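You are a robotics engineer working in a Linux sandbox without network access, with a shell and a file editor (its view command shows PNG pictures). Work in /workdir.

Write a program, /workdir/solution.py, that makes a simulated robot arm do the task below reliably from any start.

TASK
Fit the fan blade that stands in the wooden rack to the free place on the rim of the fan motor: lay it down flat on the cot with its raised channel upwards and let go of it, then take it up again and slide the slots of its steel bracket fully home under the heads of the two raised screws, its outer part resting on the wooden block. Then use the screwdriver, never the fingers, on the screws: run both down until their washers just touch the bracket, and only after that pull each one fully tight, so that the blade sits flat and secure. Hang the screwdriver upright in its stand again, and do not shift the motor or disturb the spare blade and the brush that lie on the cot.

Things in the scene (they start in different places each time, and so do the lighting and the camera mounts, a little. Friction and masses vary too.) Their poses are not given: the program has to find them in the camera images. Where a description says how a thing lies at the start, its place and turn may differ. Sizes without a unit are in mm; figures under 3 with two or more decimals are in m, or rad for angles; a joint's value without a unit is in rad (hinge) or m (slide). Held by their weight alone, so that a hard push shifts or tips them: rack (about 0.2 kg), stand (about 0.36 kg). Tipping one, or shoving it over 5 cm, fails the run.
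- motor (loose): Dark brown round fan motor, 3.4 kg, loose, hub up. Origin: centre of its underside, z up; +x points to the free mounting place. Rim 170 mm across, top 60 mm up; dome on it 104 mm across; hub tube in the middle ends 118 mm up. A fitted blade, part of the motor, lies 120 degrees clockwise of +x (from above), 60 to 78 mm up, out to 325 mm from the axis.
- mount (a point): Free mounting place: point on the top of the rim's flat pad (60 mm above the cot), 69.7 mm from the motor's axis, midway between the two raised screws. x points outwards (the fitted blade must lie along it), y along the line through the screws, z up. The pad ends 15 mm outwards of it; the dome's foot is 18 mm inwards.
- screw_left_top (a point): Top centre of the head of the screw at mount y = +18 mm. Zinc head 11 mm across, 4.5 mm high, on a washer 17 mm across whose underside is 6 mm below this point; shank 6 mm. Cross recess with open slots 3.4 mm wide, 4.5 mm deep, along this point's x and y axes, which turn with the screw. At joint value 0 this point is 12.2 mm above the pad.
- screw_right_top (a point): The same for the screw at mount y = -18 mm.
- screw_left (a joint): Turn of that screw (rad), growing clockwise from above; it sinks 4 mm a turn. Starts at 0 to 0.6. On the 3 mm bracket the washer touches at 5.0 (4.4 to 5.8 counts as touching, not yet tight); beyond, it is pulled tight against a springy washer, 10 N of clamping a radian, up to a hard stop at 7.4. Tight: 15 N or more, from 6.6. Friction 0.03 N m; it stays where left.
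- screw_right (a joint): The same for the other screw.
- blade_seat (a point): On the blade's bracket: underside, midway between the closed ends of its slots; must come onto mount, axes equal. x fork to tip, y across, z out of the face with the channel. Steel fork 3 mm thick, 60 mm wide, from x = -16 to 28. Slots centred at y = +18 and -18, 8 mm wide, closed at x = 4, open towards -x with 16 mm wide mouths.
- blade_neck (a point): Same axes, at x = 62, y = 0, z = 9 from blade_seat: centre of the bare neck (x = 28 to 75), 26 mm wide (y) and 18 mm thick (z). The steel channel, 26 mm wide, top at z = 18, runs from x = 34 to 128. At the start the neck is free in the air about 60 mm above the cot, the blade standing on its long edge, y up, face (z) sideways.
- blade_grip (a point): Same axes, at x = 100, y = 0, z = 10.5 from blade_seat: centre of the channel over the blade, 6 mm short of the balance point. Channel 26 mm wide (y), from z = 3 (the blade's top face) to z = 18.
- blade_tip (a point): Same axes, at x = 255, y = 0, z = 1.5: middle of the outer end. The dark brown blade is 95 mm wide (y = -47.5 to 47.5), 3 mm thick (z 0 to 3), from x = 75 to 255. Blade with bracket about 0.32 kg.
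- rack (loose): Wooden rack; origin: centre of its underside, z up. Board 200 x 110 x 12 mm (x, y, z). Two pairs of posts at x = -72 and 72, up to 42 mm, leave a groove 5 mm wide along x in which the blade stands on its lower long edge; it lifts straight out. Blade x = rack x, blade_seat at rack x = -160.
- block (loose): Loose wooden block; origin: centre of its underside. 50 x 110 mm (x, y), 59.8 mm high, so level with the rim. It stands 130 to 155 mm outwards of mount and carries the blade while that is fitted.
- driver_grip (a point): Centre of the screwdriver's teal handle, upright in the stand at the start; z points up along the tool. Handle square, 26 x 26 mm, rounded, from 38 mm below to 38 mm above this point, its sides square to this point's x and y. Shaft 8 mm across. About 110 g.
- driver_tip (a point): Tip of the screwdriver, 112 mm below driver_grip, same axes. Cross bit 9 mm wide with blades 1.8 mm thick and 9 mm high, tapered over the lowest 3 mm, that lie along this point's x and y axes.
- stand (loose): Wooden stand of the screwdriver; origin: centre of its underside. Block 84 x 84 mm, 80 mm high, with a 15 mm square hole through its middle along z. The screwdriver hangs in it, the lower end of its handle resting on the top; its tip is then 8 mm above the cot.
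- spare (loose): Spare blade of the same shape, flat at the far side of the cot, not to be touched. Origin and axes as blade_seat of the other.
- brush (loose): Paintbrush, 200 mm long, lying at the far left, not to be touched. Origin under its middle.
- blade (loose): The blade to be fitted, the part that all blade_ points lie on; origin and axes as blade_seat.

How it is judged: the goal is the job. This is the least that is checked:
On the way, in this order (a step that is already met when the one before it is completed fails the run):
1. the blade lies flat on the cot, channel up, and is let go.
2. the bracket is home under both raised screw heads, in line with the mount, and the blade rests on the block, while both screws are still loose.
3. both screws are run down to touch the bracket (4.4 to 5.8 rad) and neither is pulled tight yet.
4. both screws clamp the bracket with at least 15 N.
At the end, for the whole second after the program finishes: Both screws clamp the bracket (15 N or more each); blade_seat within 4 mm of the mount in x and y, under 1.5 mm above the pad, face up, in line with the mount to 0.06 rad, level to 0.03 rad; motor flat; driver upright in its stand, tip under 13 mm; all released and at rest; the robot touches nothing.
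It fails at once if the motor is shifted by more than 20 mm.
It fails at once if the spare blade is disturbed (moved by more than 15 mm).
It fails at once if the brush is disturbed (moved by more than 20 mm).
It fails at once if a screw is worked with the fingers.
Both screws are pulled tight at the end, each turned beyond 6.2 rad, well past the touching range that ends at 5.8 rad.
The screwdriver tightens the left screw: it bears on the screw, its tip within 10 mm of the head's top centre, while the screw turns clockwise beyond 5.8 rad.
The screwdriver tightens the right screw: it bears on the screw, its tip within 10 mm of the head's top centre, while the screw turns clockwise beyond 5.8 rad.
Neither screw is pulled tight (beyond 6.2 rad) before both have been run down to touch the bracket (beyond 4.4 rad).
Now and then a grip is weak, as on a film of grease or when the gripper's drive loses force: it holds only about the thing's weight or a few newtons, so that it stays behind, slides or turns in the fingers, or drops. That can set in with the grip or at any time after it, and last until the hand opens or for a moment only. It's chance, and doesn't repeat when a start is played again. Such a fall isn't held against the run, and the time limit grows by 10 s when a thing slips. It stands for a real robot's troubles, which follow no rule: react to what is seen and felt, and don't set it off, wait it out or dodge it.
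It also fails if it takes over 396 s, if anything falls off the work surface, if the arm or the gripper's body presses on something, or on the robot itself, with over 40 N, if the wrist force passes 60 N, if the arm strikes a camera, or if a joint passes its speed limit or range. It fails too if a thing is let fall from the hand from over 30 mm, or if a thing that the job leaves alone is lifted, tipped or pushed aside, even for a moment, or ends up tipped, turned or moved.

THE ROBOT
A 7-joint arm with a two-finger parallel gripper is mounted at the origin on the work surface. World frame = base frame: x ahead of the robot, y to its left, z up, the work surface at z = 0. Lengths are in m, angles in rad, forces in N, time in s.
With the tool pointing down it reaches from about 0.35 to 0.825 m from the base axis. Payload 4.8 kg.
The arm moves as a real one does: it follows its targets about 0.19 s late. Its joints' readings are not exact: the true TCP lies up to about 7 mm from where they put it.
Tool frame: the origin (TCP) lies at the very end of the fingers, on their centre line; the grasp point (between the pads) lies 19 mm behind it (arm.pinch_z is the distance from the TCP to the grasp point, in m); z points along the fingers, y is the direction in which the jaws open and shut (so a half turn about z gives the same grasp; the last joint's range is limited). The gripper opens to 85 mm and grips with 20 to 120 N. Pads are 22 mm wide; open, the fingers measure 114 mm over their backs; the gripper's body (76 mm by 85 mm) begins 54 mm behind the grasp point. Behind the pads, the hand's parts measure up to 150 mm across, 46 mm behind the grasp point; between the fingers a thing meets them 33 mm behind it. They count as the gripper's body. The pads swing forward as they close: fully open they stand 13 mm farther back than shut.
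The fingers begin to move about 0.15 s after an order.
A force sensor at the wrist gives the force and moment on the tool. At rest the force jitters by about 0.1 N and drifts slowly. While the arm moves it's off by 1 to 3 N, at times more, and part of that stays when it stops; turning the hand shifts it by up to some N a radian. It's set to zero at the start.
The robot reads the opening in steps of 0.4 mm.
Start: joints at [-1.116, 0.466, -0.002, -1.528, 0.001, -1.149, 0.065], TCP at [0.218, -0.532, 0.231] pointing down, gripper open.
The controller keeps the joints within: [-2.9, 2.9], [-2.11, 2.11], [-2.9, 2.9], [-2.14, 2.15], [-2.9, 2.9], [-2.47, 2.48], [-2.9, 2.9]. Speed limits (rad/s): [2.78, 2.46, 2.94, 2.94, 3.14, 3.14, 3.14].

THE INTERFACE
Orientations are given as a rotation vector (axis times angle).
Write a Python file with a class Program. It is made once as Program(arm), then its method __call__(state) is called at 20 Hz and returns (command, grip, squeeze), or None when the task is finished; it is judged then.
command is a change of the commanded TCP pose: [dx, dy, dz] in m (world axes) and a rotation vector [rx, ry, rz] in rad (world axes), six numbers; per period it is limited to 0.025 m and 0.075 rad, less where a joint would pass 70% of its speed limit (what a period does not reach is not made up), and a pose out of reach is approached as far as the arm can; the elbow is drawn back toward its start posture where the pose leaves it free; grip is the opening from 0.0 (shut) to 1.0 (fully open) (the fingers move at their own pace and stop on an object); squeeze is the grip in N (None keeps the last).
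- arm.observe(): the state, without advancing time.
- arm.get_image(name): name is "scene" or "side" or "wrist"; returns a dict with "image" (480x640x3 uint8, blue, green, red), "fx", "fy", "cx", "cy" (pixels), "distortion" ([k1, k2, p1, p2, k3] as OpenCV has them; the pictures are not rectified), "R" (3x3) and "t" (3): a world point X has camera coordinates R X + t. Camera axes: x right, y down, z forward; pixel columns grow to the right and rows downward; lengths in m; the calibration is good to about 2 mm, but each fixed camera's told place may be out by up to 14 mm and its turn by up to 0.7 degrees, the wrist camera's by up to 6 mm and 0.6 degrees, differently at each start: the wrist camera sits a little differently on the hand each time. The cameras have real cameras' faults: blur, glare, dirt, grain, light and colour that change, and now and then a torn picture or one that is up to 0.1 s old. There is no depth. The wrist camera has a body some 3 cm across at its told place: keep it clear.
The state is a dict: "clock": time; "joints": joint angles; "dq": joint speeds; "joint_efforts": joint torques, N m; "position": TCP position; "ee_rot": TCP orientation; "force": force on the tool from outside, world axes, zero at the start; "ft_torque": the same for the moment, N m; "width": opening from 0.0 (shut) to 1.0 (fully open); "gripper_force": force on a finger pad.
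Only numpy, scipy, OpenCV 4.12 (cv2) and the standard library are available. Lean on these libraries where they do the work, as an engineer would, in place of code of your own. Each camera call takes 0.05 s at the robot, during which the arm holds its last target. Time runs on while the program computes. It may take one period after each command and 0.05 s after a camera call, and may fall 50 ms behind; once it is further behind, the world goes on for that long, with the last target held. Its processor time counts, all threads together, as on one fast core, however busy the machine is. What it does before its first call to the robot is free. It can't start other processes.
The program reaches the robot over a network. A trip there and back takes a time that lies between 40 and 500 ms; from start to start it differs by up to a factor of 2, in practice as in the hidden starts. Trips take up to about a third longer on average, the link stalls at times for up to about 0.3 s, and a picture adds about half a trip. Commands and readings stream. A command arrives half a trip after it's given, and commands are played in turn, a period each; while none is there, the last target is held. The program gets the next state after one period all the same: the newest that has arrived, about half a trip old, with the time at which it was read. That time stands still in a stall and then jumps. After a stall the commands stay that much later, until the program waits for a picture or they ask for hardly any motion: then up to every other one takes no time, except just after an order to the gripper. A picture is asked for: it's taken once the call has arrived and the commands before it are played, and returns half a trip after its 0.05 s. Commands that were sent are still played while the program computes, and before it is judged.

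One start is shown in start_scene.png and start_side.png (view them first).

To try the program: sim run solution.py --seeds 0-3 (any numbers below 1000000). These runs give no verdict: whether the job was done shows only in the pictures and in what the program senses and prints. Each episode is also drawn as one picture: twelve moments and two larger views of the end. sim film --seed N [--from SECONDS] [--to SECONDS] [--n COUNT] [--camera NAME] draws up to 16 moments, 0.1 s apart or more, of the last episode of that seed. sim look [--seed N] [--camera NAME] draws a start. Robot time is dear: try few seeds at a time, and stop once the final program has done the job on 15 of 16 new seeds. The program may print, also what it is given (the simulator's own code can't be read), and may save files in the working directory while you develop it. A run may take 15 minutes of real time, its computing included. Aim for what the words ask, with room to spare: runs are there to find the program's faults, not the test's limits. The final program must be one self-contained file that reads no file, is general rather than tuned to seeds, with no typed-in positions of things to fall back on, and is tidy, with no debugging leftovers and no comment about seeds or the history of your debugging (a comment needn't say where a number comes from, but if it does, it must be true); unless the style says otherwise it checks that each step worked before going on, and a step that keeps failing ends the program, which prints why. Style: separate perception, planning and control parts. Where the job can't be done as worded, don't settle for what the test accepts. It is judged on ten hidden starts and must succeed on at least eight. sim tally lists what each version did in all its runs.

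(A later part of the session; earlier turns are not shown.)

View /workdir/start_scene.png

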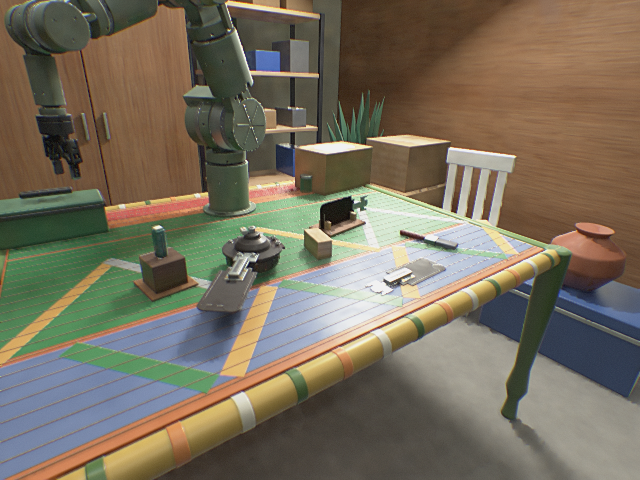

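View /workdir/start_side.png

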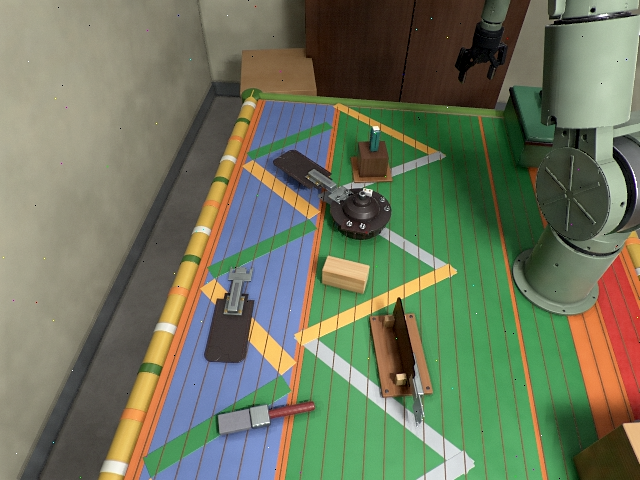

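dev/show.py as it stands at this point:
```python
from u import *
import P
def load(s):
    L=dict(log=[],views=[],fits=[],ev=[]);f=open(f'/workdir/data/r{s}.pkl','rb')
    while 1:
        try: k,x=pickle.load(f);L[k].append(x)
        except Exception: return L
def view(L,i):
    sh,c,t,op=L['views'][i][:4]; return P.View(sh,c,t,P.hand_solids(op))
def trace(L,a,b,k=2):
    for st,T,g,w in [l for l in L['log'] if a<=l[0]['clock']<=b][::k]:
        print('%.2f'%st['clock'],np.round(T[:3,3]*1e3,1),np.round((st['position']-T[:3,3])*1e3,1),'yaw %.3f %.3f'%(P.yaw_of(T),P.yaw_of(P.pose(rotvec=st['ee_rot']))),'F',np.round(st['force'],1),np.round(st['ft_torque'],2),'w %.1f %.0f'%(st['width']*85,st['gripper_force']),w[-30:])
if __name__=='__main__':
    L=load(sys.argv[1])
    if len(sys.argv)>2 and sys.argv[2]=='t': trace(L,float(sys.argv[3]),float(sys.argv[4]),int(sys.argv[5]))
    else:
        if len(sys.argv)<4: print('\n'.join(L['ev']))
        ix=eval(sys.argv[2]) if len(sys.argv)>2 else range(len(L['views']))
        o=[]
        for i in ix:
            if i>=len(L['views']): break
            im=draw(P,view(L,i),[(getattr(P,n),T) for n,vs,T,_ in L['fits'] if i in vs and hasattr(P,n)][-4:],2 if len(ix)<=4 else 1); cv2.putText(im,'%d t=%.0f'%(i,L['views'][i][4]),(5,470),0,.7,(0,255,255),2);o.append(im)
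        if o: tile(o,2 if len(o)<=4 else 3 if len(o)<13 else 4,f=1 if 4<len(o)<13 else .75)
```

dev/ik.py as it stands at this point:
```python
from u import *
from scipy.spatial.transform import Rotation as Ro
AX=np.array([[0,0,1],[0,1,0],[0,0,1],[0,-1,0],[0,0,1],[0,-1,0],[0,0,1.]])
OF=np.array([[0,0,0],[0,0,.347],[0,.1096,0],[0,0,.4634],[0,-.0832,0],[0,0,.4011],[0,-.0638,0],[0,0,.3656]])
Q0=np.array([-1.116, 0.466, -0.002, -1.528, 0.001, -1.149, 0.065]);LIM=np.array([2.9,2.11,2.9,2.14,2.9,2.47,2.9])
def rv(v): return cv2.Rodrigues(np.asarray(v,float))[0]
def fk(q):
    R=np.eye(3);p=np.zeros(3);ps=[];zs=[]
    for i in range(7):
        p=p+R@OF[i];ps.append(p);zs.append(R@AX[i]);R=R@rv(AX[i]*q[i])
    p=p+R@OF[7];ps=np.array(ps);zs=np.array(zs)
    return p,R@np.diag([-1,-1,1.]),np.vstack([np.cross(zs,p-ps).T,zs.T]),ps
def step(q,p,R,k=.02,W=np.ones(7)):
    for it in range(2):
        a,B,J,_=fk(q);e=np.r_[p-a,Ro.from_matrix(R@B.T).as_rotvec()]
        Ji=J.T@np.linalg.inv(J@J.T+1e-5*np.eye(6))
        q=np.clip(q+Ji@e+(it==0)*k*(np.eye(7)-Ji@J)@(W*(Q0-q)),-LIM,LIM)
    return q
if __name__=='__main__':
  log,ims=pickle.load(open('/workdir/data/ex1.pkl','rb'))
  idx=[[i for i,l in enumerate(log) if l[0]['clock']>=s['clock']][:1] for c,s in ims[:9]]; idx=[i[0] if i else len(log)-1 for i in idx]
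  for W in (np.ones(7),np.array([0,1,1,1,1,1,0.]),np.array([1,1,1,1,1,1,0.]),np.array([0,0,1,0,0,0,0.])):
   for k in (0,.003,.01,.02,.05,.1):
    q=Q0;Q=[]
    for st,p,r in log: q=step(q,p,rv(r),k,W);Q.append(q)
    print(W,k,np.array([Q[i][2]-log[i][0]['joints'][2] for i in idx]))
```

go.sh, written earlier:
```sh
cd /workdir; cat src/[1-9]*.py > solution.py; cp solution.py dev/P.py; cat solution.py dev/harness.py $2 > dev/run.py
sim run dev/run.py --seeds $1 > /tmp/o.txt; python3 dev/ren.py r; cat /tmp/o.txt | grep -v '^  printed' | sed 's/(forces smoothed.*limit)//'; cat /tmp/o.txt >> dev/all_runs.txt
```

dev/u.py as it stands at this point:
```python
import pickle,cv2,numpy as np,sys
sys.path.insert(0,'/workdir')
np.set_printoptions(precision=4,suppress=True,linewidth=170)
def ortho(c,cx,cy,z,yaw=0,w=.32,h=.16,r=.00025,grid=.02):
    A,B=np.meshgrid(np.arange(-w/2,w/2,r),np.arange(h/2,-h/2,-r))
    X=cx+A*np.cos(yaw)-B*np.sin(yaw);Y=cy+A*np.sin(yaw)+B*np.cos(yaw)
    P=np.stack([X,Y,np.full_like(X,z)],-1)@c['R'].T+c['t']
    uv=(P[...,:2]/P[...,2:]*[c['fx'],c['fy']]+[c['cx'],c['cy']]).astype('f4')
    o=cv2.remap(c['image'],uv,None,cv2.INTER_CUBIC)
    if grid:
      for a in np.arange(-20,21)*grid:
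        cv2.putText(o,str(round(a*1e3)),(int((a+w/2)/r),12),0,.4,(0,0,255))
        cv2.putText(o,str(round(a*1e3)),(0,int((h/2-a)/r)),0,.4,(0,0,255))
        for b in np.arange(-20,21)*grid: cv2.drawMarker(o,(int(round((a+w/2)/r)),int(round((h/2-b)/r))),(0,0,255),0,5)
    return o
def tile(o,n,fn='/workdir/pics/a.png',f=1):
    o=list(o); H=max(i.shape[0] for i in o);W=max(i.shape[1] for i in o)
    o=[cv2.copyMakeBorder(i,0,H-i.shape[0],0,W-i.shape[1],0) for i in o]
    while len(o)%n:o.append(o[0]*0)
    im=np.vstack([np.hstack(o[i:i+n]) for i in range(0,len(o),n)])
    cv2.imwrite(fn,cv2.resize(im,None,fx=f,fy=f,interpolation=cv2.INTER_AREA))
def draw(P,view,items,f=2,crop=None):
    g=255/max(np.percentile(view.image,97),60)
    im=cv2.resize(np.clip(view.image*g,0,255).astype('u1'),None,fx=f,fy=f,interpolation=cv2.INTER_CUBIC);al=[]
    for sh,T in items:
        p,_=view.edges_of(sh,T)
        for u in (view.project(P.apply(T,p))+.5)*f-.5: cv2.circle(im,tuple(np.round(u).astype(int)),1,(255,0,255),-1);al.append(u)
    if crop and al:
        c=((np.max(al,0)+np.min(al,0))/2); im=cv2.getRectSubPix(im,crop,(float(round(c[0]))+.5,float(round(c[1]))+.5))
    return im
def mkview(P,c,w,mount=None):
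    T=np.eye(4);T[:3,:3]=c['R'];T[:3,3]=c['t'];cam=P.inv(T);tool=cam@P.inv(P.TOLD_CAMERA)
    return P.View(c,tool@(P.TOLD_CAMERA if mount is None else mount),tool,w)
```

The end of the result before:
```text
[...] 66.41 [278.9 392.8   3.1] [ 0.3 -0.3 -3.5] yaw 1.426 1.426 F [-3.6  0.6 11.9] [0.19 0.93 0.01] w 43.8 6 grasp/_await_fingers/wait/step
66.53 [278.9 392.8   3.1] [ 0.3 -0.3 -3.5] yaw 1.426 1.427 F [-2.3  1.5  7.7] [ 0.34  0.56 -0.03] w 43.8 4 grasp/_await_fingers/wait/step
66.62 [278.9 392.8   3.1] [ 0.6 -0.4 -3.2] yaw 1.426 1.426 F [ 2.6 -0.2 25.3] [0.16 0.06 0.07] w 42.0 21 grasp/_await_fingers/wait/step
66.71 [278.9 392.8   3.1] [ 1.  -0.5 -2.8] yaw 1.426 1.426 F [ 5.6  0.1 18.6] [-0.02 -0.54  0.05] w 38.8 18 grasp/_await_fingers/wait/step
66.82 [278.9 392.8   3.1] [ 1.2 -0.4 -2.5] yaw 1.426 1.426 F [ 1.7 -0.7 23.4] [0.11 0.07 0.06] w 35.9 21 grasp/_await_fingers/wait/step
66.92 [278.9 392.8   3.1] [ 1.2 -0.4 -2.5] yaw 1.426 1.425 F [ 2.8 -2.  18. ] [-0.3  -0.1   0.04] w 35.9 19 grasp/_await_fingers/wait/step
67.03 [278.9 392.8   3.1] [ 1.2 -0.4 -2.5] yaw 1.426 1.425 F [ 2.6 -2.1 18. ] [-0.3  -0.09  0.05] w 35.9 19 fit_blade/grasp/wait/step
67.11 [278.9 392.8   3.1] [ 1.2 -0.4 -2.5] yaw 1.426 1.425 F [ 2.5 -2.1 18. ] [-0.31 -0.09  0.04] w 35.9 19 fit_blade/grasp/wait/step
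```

```bash
cd /workdir; cat > dev/x3.py <<'E'
def _run(self):
    r=self.robot
    yield from self.survey()
    m=origin(self.motor@MOUNT_ON_MOTOR)+[0,0,.11]
    def lk():
        refine(MOTOR,[self.look()],self.motor,[.004,.004,.004,.0001,.0001,.02],8,(0.07,0,.07))
    T=pointing_down(m,2.3)
    yield from r.move(T); lk()
    yield from r.wait(6); lk()
    for d in ((2,0,0),(0,0,0),(0,2,0),(0,0,0),(0,0,3),(0,0,0)):
        yield from r.move(pose(np.array(d)*MM)@T); yield from r.wait(.5); lk()
    for y in (1.1,-.1,-1.3,-2.5):
        yield from r.move(pointing_down(m,y),spin=.6); lk()
    yield from r.wait(4); lk()
Job.run=_run
E
bash dev/go.sh 3-3 dev/x3.py; cd dev; python3 show.py 3 'range(0)'; cat >> u.py <<'E'
def plot(t,rows,fn='/workdir/pics/a.png',W=1800,H=240):
    o=[]
    for name,Y,lim in rows:
        im=np.full((H,W,3),255,'u1');Y=np.array(Y).reshape(len(t),-1); lo,hi=lim or (Y.min(),Y.max())
        fx=lambda a:(a-t[0])/(t[-1]-t[0])*(W-1);fy=lambda a:(hi-a)/(hi-lo)*(H-1)
        for a in np.arange(np.ceil(t[0]),t[-1],max(1,round((t[-1]-t[0])/35))): cv2.line(im,(int(fx(a)),0),(int(fx(a)),H),(225,)*3);cv2.putText(im,'%d'%a,(int(fx(a)),H-4),0,.4,0)
        for a in np.linspace(lo,hi,7): cv2.line(im,(0,int(fy(a))),(W,int(fy(a))),(205,)*3);cv2.putText(im,'%.3g'%a,(0,int(fy(a))),0,.4,0)
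        for y,c in zip(Y.T,[(0,0,255),(0,160,0),(255,0,0),(0,0,0),(200,0,200),(0,180,220),(200,200,0)]): cv2.polylines(im,[np.c_[fx(t),fy(y).clip(-5,H+5)].astype('i4')],False,c,1,cv2.LINE_AA)
        cv2.putText(im,name,(60,15),0,.5,0);im[-1]=0;o.append(im)
    cv2.imwrite(fn,np.vstack(o))
E
cat > pl.py <<'E'
from show import *
L=load(sys.argv[1]);l=[x for x in L['log'] if float(sys.argv[2])<=x[0]['clock']<=float(sys.argv[3])]
g=lambda k:np.array([x[0][k] for x in l]);t=g('clock');T=np.array([x[1][:3,3] for x in l]);m=np.median(T,0)
plot(t,[('err',(g('position')-T)*1e3,(-3,3)),('xy meas,target',np.c_[g('position')[:,:2]-m[:2],T[:,:2]-m[:2]]*1e3,(-6,6)),('z',np.c_[g('position')[:,2],T[:,2]]*1e3,(round(m[2]*1e3)-9,round(m[2]*1e3)+9)),('F',g('force'),(-15,30)),('Mz',g('ft_torque')[:,2],(-.15,.45)),('dq',g('dq'),(-.15,.15))])
E
python3 pl.py 3 15 70
```

View /workdir/pics/a.png

```text
seed 3: ran (65.5 s, 2.78 s of it while the program computed)
  peaks : {'wrist_N': 0.77, 'joint_speed': 0.46}
    /workdir/data/tmp_532576086482.pkl
    lag 0.58
seed 3 drawn, picture: /workdir/pics/film_29_3.png
1 run
11.8 rank MOTOR [0.71 0.3  0.28] at [ 504.54 -165.28   -2.33] yaw 1.445
11.8 rank BLOCK [0.64 0.43 0.41] at [529.52  36.65  -0.76] yaw -1.739
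11.8 rank STAND [0.64 0.31 0.29] at [ 477.21 -385.94   -1.47] yaw -0.147
11.8 rank LOADED_RACK [0.68 0.46 0.42 0.39] at [405.05 196.95  -1.93] yaw -1.571
19.3 lk fit MOTOR v[3] sup 0.85 d [-1.95  1.21  0.3 ] [-0.   0.  -1.4] at [ 503.1  -167.06   -2.04]
25.8 lk fit MOTOR v[4] sup 0.85 d [-1.99  1.29  0.23] [-0.    0.   -1.55] at [ 503.01 -167.09   -2.11]
27.7 lk fit MOTOR v[5] sup 0.84 d [-1.99  1.3   0.13] [-0.    0.   -2.51] at [ 503.   -167.09   -2.2 ]
30.1 lk fit MOTOR v[6] sup 0.84 d [-2.    1.28  0.22] [-0.    0.   -2.04] at [ 503.02 -167.1    -2.12]
32.1 lk fit MOTOR v[7] sup 0.86 d [-1.99  1.3   0.17] [-0.    0.   -2.28] at [ 503.   -167.09   -2.16]
34.7 lk fit MOTOR v[8] sup 0.86 d [-1.99  1.27  0.24] [-0.    0.   -1.74] at [ 503.03 -167.09   -2.09]
37.0 lk fit MOTOR v[9] sup 0.84 d [-1.99  1.3   0.16] [-0.    0.   -1.93] at [ 503.   -167.09   -2.17]
39.5 lk fit MOTOR v[10] sup 0.85 d [-1.99  1.29  0.23] [-0.    0.   -1.56] at [ 503.02 -167.09   -2.1 ]
44.4 lk fit MOTOR v[11] sup 0.79 d [-1.44  1.22  0.93] [-0.    0.    1.12] at [ 503.16 -166.55   -1.4 ]
49.4 lk fit MOTOR v[12] sup 0.68 d [-1.39  0.78 -0.32] [-0.   -0.    1.48] at [ 503.6  -166.56   -2.66]
54.2 lk fit MOTOR v[13] sup 0.75 d [-1.52  0.24  0.23] [-0.   -0.    1.87] at [ 504.11 -166.75   -2.11]
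59.1 lk fit MOTOR v[14] sup 0.78 d [-2.05  0.67  0.8 ] [-0.    0.    0.96] at [ 503.62 -167.23   -1.54]
63.6 lk fit MOTOR v[15] sup 0.77 d [-2.01  0.6   0.91] [-0.    0.    1.12] at [ 503.7  -167.2    -1.43]
```

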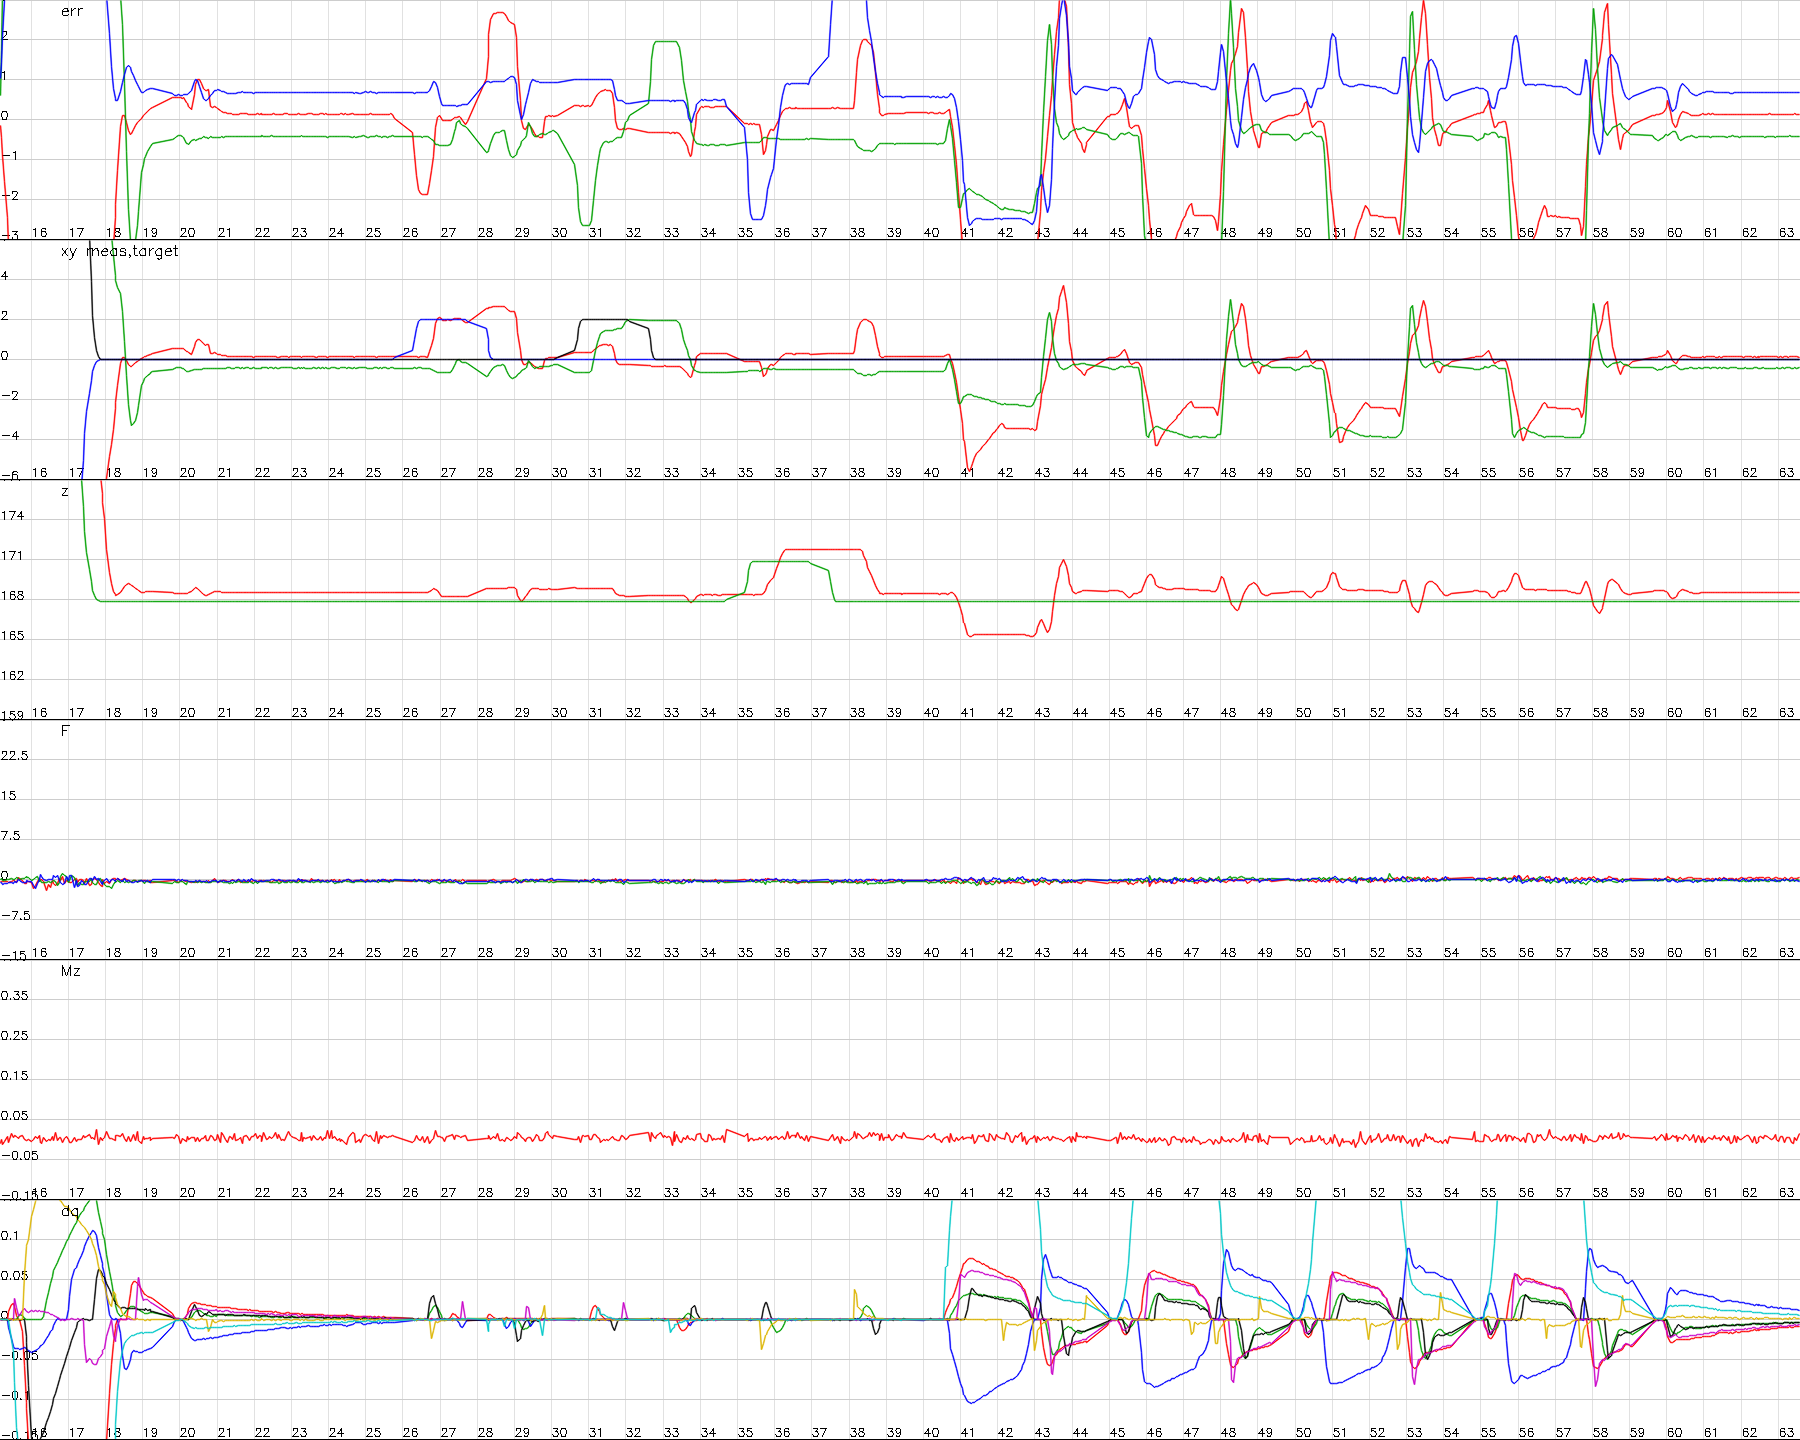

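```bash
cd /workdir/dev; cp ../data/r3.pkl ../data/rx3.pkl; cat > t2.py <<'E'
from show import *
from ik import *
np.set_printoptions(precision=1)
L=load('x3');l=L['log']
W=np.array([0,1,1,1,1,1,0.])
for i,(st,T,g,w) in enumerate(l):
    if (40<st['clock']<50) and i%3==0:
        M=P.pose(st['position'],st['ee_rot']); e=np.r_[st['position']-T[:3,3]-[.00015,-.00045,.0007],np.cross([0,0,-1],M[:3,2])[:2]]
        print('%.2f'%st['clock'],e*1e3,st['dq']*1e3,np.round(st['joints'],3).tolist(),st['joint_efforts'])
print(l[0][0]['position']*1e3,l[0][1][:3,3]*1e3)
E
python3 t2.py
```

```text
40.08 [ 0.  -0.2 -0.1  1.1  1.1] [-0.6 -0.3  0.  -0.3 -0.6 -0.   0.2] [-0.067, 0.453, -0.064, -1.735, 0.036, -0.955, -2.445] [ 20.7 -40.  -10.2  -0.3  -9.9   5.7  -0.1]
40.24 [ 0.  -0.2 -0.1  1.1  1. ] [-0.3 -0.1  0.2  0.1 -0.2 -0.2 -0.2] [-0.067, 0.453, -0.064, -1.735, 0.036, -0.955, -2.445] [ 20.7 -40.  -10.2  -0.3  -9.8   5.7  -0.2]
40.38 [ 0.  -0.2 -0.1  1.1  1.1] [ 0.  -0.4  0.2 -0.3 -0.2  0.6  0.2] [-0.067, 0.453, -0.064, -1.735, 0.036, -0.955, -2.445] [ 21.  -39.9 -10.4  -0.3  -9.8   5.7  -0.1]
40.53 [ 0.  -0.2 -0.1  1.1  1.1] [-0.2  0.4  0.5  0.2  0.2  0.5 -0. ] [-0.067, 0.453, -0.064, -1.735, 0.036, -0.955, -2.445] [ 25.1 -39.3 -13.1   0.2  -9.4   5.7   0.5]
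40.69 [ 0.1  0.4 -0.1  0.9  1. ] [ 20.6   0.5 -17.9  -1.1  -0.2   0.1 111.8] [-0.066, 0.453, -0.065, -1.735, 0.036, -0.955, -2.436] [ 23.5 -31.2 -23.8   4.2  -6.6   5.4   0.8]
40.83 [-0.8 -0.6 -0.2 -1.4  2.2] [ 33.4  14.  -52.8  -0.2  -0.1   0.5 210. ] [-0.062, 0.454, -0.07, -1.735, 0.036, -0.955, -2.415] [ 24.4 -30.4 -21.4  13.8   0.2   4.7   0.8]
40.99 [-2.7 -1.8 -1.2 -4.   5.5] [ 57.6  26.8 -80.8  -0.6  56.7  -0.7 364.6] [-0.055, 0.457, -0.081, -1.735, 0.038, -0.955, -2.369] [ 25.3 -33.5 -21.9  32.    7.1   3.5   0.9]
41.10 [-4.3 -1.4 -2.3 -3.2  8.1] [ 69.9  30.3 -94.9  -0.5  52.6   1.1 447.6] [-0.048, 0.461, -0.09, -1.735, 0.044, -0.955, -2.324] [ 24.3 -34.9 -22.   44.6   6.8   2.7   0.9]
41.29 [-5.5 -1.3 -3.3 -3.1  9.7] [  76.7   32.8 -104.9   38.7   61.     0.5  515.6] [-0.033, 0.467, -0.11, -1.732, 0.055, -0.955, -2.23] [ 22.7 -36.7 -21.   48.2   6.7   0.9   0.9]
41.43 [-4.9 -1.4 -3.2 -3.4  8.2] [  73.4   31.8 -101.9   32.7   60.7   -0.6  529.5] [-0.023, 0.471, -0.125, -1.727, 0.064, -0.955, -2.155] [ 22.2 -37.2 -21.   46.9   6.7  -0.5   0.8]
41.59 [-4.5 -1.5 -3.2 -3.5  7.1] [ 69.4  30.4 -96.8  29.1  58.5   0.2 533.6] [-0.011, 0.476, -0.14, -1.722, 0.073, -0.955, -2.07] [ 22.2 -37.5 -21.2  47.5   6.7  -2.    0.9]
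41.74 [-4.2 -1.6 -3.2 -3.7  6. ] [ 66.   28.6 -92.6  29.1  56.6   0.3 536.2] [-0.001, 0.48, -0.155, -1.718, 0.082, -0.955, -1.99] [ 22.1 -37.7 -21.4  47.3   6.7  -3.4   0.8]
41.89 [-3.8 -1.7 -3.2 -3.9  4.9] [ 62.4  28.2 -87.7  28.   54.6   0.1 538. ] [0.009, 0.485, -0.168, -1.714, 0.09, -0.955, -1.909] [ 22.1 -37.9 -21.6  47.3   6.7  -4.9   0.8]
41.99 [-3.6 -1.7 -3.2 -4.   4.2] [ 60.6  28.3 -84.3  26.1  52.4   0.1 539.5] [0.015, 0.488, -0.177, -1.711, 0.095, -0.955, -1.855] [ 22.  -38.1 -21.7  47.3   6.7  -5.8   0.9]
42.17 [-3.4 -1.8 -3.2 -4.1  3.6] [ 56.6  27.1 -80.9  25.6  50.3 -26.1 541.6] [0.025, 0.492, -0.191, -1.706, 0.105, -0.956, -1.759] [ 22.  -38.3 -22.   47.2   6.7  -5.7   0.8]
42.33 [-3.6 -1.8 -3.2 -4.1  3.9] [ 53.4  25.8 -76.   22.9  48.4  -6.1 542.4] [0.034, 0.497, -0.204, -1.703, 0.112, -0.957, -1.673] [ 22.  -38.6 -22.1  47.2   6.7  -5.7   0.9]
42.49 [-3.6 -1.8 -3.2 -4.2  3.8] [ 50.1  24.6 -72.2  22.5  46.9  -6.3 542.5] [0.042, 0.501, -0.216, -1.699, 0.12, -0.958, -1.582] [ 21.8 -39.  -22.3  47.1   6.6  -5.7   0.8]
42.64 [-3.6 -1.9 -3.2 -4.2  3.7] [ 42.8  22.9 -62.4  19.6  39.9  -5.8 511.3] [0.05, 0.504, -0.226, -1.696, 0.127, -0.959, -1.502] [ 20.6 -40.5 -21.5  46.8   6.6  -5.8   0.8]
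42.77 [-3.6 -1.9 -3.2 -4.4  3.7] [ 29.6  16.4 -42.2  12.8  26.2  -3.1 440.1] [0.054, 0.507, -0.233, -1.694, 0.131, -0.96, -1.442] [ 19.2 -42.9 -20.4  46.3   6.4  -5.7   0.8]
42.92 [-3.6 -1.9 -3.3 -4.5  3.9] [  4.4   2.8  -5.7   0.6   2.7   0.9 298.9] [0.057, 0.508, -0.237, -1.693, 0.134, -0.96, -1.382] [ 17.9 -45.3 -19.4  45.8   6.3  -5.7   0.7]
43.08 [-3.3 -1.3 -2.7 -2.9  4.3] [  0.4   0.   -0.   28.9   0.5 -14.3 159.6] [0.057, 0.508, -0.237, -1.69, 0.135, -0.963, -1.348] [ -4.5 -63.6  -0.5  47.5   6.   -5.6   0.7]
43.24 [-1.5  0.6 -2.4 -0.5  3.3] [-35.3   0.2  75.3  -1.3   0.7  -4.2  65.3] [0.055, 0.508, -0.232, -1.688, 0.135, -0.965, -1.33] [ -29.3 -103.6   10.    43.9    0.    -5.7    0.7]
43.39 [-0.   2.8 -2.9  5.   2.2] [-57.9 -28.4  64.2   0.2 -14.7  -0.5  35.8] [0.048, 0.507, -0.22, -1.688, 0.135, -0.965, -1.323] [ -22.3 -120.4    4.    36.   -10.8   -5.7    0.7]
43.54 [ 1.5  0.7 -0.3  2.5 -2.1] [-46.9 -43.8  52.4  -0.1 -47.1   0.2  28.7] [0.04, 0.501, -0.212, -1.688, 0.127, -0.965, -1.318] [ -20.2 -103.1    6.9   22.3   -8.4   -5.1    0.8]
43.67 [ 2.9  0.1  1.8  1.7 -6. ] [-37.6 -28.9  53.1  -0.1 -40.2   0.1  25.9] [0.034, 0.496, -0.205, -1.688, 0.121, -0.965, -1.315] [-21.1 -94.3   6.7   5.7  -8.8  -4.1   0.7]
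43.84 [ 2.7 -0.   1.9  1.4 -5.2] [-33.   -9.9  48.4 -42.9 -32.4   0.4  24.1] [0.028, 0.493, -0.196, -1.69, 0.115, -0.965, -1.31] [ -21.7 -100.4    6.5   -1.2   -8.8   -2.3    0.7]
43.98 [ 0.3  0.2  0.3  1.7 -0.3] [-31.7 -10.1  46.  -30.6 -31.   -0.6  23.1] [0.024, 0.491, -0.19, -1.696, 0.111, -0.965, -1.307] [ -21.7 -106.1    6.7    3.5   -8.8   -0.3    0.7]
44.11 [-0.5  0.2 -0.1  1.8  1.5] [-29.9 -15.5  43.9 -15.6 -28.   -0.5  21.5] [0.02, 0.49, -0.184, -1.698, 0.107, -0.965, -1.304] [ -21.7 -105.7    6.8    2.    -8.8    2.     0.7]
44.29 [-0.9  0.2  0.1  1.9  1.9] [-29.2 -15.6  40.7 -15.4 -25.3   0.9  20.1] [0.014, 0.487, -0.177, -1.701, 0.102, -0.965, -1.3] [ -21.6 -102.     7.     1.6   -8.8    5.8    0.7]
44.39 [-0.7  0.2  0.1  1.7  1.3] [-28.4 -13.8  38.6 -13.6 -24.3  29.1  19.6] [0.012, 0.485, -0.173, -1.703, 0.1, -0.964, -1.298] [ -21.6 -101.6    7.     1.8   -8.8    5.6    0.7]
45.03 [-0.  -0.   0.1  1.3 -0.8] [-1.   0.1  1.  -0.1 -2.8  1.1  2.3] [-0.002, 0.479, -0.154, -1.709, 0.088, -0.96, -1.289] [-20.5 -99.7   6.6   2.1  -8.7   5.7   0.7]
45.18 [ 0.  -0.   0.1  1.2 -0.8] [ 0.1 -0.1  0.6  0.3 -0.1 -1.   0.5] [-0.002, 0.479, -0.154, -1.709, 0.088, -0.96, -1.289] [-20.7 -98.8   7.    1.8  -8.7   5.7   0.7]
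45.36 [ 0.2  0.1  0.   1.1 -0.8] [-15.5   0.5  21.6   0.  -12.4   1.5  17.7] [-0.002, 0.479, -0.153, -1.709, 0.087, -0.96, -1.288] [ -23.9 -107.     8.6   -2.    -8.8    5.7    0.7]
45.51 [-0.2  0.1 -0.4  1.3  0.1] [-14.9  -9.7  18.6 -15.4  -9.4   0.6  70.6] [-0.005, 0.478, -0.149, -1.71, 0.085, -0.96, -1.282] [ -19.7 -105.     5.7    2.8   -8.7    5.8    0.8]
45.64 [-0.3  0.  -0.1  1.5 -0.3] [  0.1  -4.4  -0.1  -0.2   0.1  -0.1 169.8] [-0.006, 0.477, -0.148, -1.711, 0.085, -0.959, -1.266] [-15.9 -96.7   2.5   4.5  -8.3   5.7   0.8]
45.80 [-0.3  0.  -0.1  1.4 -0.4] [  0.8  -0.6  -7.1  -0.3   0.4  -0.  324.8] [-0.006, 0.477, -0.148, -1.711, 0.085, -0.959, -1.227] [ 17.9 -78.6 -25.8  13.3  -3.    5.2   0.9]
45.95 [-1.4 -2.5  0.6 -1.9 -0.4] [ 42.9  -0.4 -77.2   0.6   0.2   0.  454.3] [-0.003, 0.477, -0.156, -1.711, 0.085, -0.959, -1.168] [ 27.4 -50.5 -23.2  25.3   5.9   4.3   0.9]
46.09 [-2.7 -3.3  1.4 -3.2 -1. ] [ 58.3   6.6 -80.2  -0.3  57.9  -0.2 505.9] [0.004, 0.477, -0.167, -1.711, 0.09, -0.959, -1.1] [ 23.5 -26.5 -21.8  38.7   6.5   3.2   0.9]
46.26 [-4.5 -2.9  0.6 -2.7  0.8] [ 59.8  30.5 -84.2  15.4  51.   -0.5 544.7] [0.014, 0.481, -0.181, -1.711, 0.098, -0.959, -1.011] [ 22.2 -33.2 -21.9  51.5   6.7   1.7   0.8]
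46.41 [-4.  -3.   0.3 -3.   0.1] [ 58.2  30.8 -81.9  29.7  51.   -0.1 553.7] [0.023, 0.486, -0.193, -1.706, 0.106, -0.959, -0.928] [ 22.1 -39.6 -22.   46.8   6.7   0.2   0.9]
46.55 [-3.6 -3.1  0.2 -3.2 -0.7] [ 55.3  26.2 -77.7  23.8  49.7  -0.2 556.7] [0.031, 0.49, -0.204, -1.703, 0.113, -0.959, -0.849] [ 22.  -39.  -22.1  47.2   6.7  -1.1   0.8]
46.68 [-3.4 -3.2  0.2 -3.5 -1.6] [ 52.8  25.4 -74.5  22.9  47.3   0.1 559.5] [0.038, 0.493, -0.215, -1.7, 0.12, -0.959, -0.774] [ 21.9 -38.  -22.2  47.4   6.7  -2.4   0.9]
46.85 [-3.  -3.3  0.3 -3.8 -2.8] [ 49.4  25.  -71.   21.7  45.9  -0.  560.4] [0.047, 0.497, -0.227, -1.696, 0.127, -0.959, -0.68] [ 21.9 -38.2 -22.5  47.3   6.7  -3.9   0.8]
47.01 [-2.6 -3.4  0.2 -4.1 -3.8] [ 47.1  24.2 -67.6  20.6  43.3  -0.8 562.1] [0.055, 0.501, -0.238, -1.693, 0.134, -0.959, -0.591] [ 21.9 -38.6 -22.6  47.3   6.7  -5.4   0.9]
47.16 [-2.3 -3.5  0.2 -4.4 -4.7] [ 45.   23.2 -64.3  19.3  42.4  -0.6 563.2] [0.061, 0.505, -0.248, -1.69, 0.141, -0.959, -0.506] [ 21.8 -38.9 -22.8  47.2   6.7  -6.7   0.8]
47.30 [-2.6 -3.4  0.2 -4.3 -4. ] [ 42.8  22.3 -61.9  18.7  41.3  -4.2 563.6] [0.068, 0.508, -0.257, -1.687, 0.147, -0.961, -0.426] [ 21.7 -39.  -22.9  47.2   6.6  -5.7   0.8]
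47.44 [-2.6 -3.5  0.2 -4.5 -4. ] [ 32.6  18.3 -45.9  14.1  30.   -4.6 468.4] [0.073, 0.511, -0.264, -1.685, 0.152, -0.962, -0.354] [ 21.  -41.  -22.3  46.8   6.6  -5.7   0.9]
47.58 [-2.6 -3.4  0.1 -4.5 -4. ] [ 25.7  14.  -38.   12.1  24.7  -4.5 464.2] [0.077, 0.513, -0.27, -1.683, 0.156, -0.962, -0.287] [ 20.2 -41.4 -21.8  46.7   6.4  -5.7   0.8]
47.76 [-2.6 -3.5  0.1 -4.7 -3.8] [  1.6   2.1  -1.8   0.3  -0.2   0.9 340.7] [0.08, 0.515, -0.274, -1.682, 0.158, -0.963, -0.214] [ 18.  -45.3 -19.9  45.9   6.2  -5.6   0.7]
47.91 [-2.9 -3.3  0.3 -4.3 -2.3] [ -0.    0.1   0.1  21.9   0.9 -30.  197.8] [0.08, 0.515, -0.274, -1.681, 0.158, -0.965, -0.174] [  9.6 -37.9  -6.4  50.8   7.7  -5.4   0.7]
48.03 [-1.4 -2.8  1.2 -3.9 -3.8] [ -0.2  -0.5  35.8  18.   -0.1  -8.3 107. ] [0.08, 0.515, -0.273, -1.678, 0.158, -0.967, -0.155] [-13.  -39.2  14.3  44.2   5.   -5.7   0.7]
48.20 [ 0.6  2.6 -0.2  2.3 -3.4] [-44.1  -0.4  84.    0.   -0.3  -0.7  50.7] [0.077, 0.515, -0.261, -1.677, 0.158, -0.967, -0.143] [-28.7 -60.3   3.8  38.2  -6.5  -5.7   0.7]
48.34 [ 1.4  2.3 -1.1  2.5 -1.9] [-60.4   0.6  63.    0.5 -79.6   0.2  36.7] [0.069, 0.515, -0.25, -1.677, 0.152, -0.967, -0.137] [-22.2 -93.9   5.4  24.8  -8.7  -5.    0.7]
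48.49 [ 2.   0.4 -1.3  0.3 -0.8] [-50.1 -21.3  63.6   0.9 -48.2  -1.   33.8] [0.061, 0.514, -0.241, -1.677, 0.144, -0.967, -0.132] [ -20.4 -123.     6.3    4.2   -8.9   -3.5    0.7]
48.66 [ 1.9  0.1  0.1  0.  -2.1] [-41.4 -48.4  58.8 -48.6 -42.7  -0.   30.4] [0.053, 0.507, -0.231, -1.681, 0.136, -0.967, -0.126] [ -21.5 -105.5    6.    -0.7   -8.8   -1.     0.7]
48.80 [ 0.   0.3  0.6  0.6 -0.9] [-38.6 -33.3  55.8 -31.  -39.3  -0.2  29.4] [0.048, 0.501, -0.222, -1.687, 0.13, -0.967, -0.122] [-21.8 -94.3   6.5   3.2  -8.8   1.8   0.7]
48.96 [-0.7  0.3  0.5  0.7  0.5] [-37.4 -12.7  53.3 -18.4 -36.1  -0.3  27.1] [0.042, 0.498, -0.214, -1.69, 0.124, -0.967, -0.117] [-21.8 -99.8   6.5   1.4  -8.8   5.6   0.7]
49.11 [-0.5  0.2 -0.1  0.3  0.3] [-35.3 -12.3  50.6 -18.  -33.5  13.2  25.8] [0.036, 0.496, -0.206, -1.693, 0.119, -0.965, -0.113] [ -21.7 -106.3    6.5    1.6   -8.8    5.6    0.7]
49.26 [-0.4  0.1 -0.2  0.1 -0.1] [-33.7 -18.5  48.2 -16.5 -30.2   9.6  23.9] [0.031, 0.494, -0.199, -1.696, 0.114, -0.963, -0.11] [ -21.7 -105.4    6.6    1.7   -8.8    5.7    0.8]
49.82 [-0.1  0.1 -0.   0.  -1.4] [-14.8  -8.1  19.4  -6.3  -9.8   1.6   9.7] [0.014, 0.485, -0.175, -1.703, 0.1, -0.96, -0.098] [-18.5 -99.4   4.1   2.6  -8.6   5.8   0.7]
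[ 217.8 -531.6  230.6] [ 217.9 -531.6  230.6]
```

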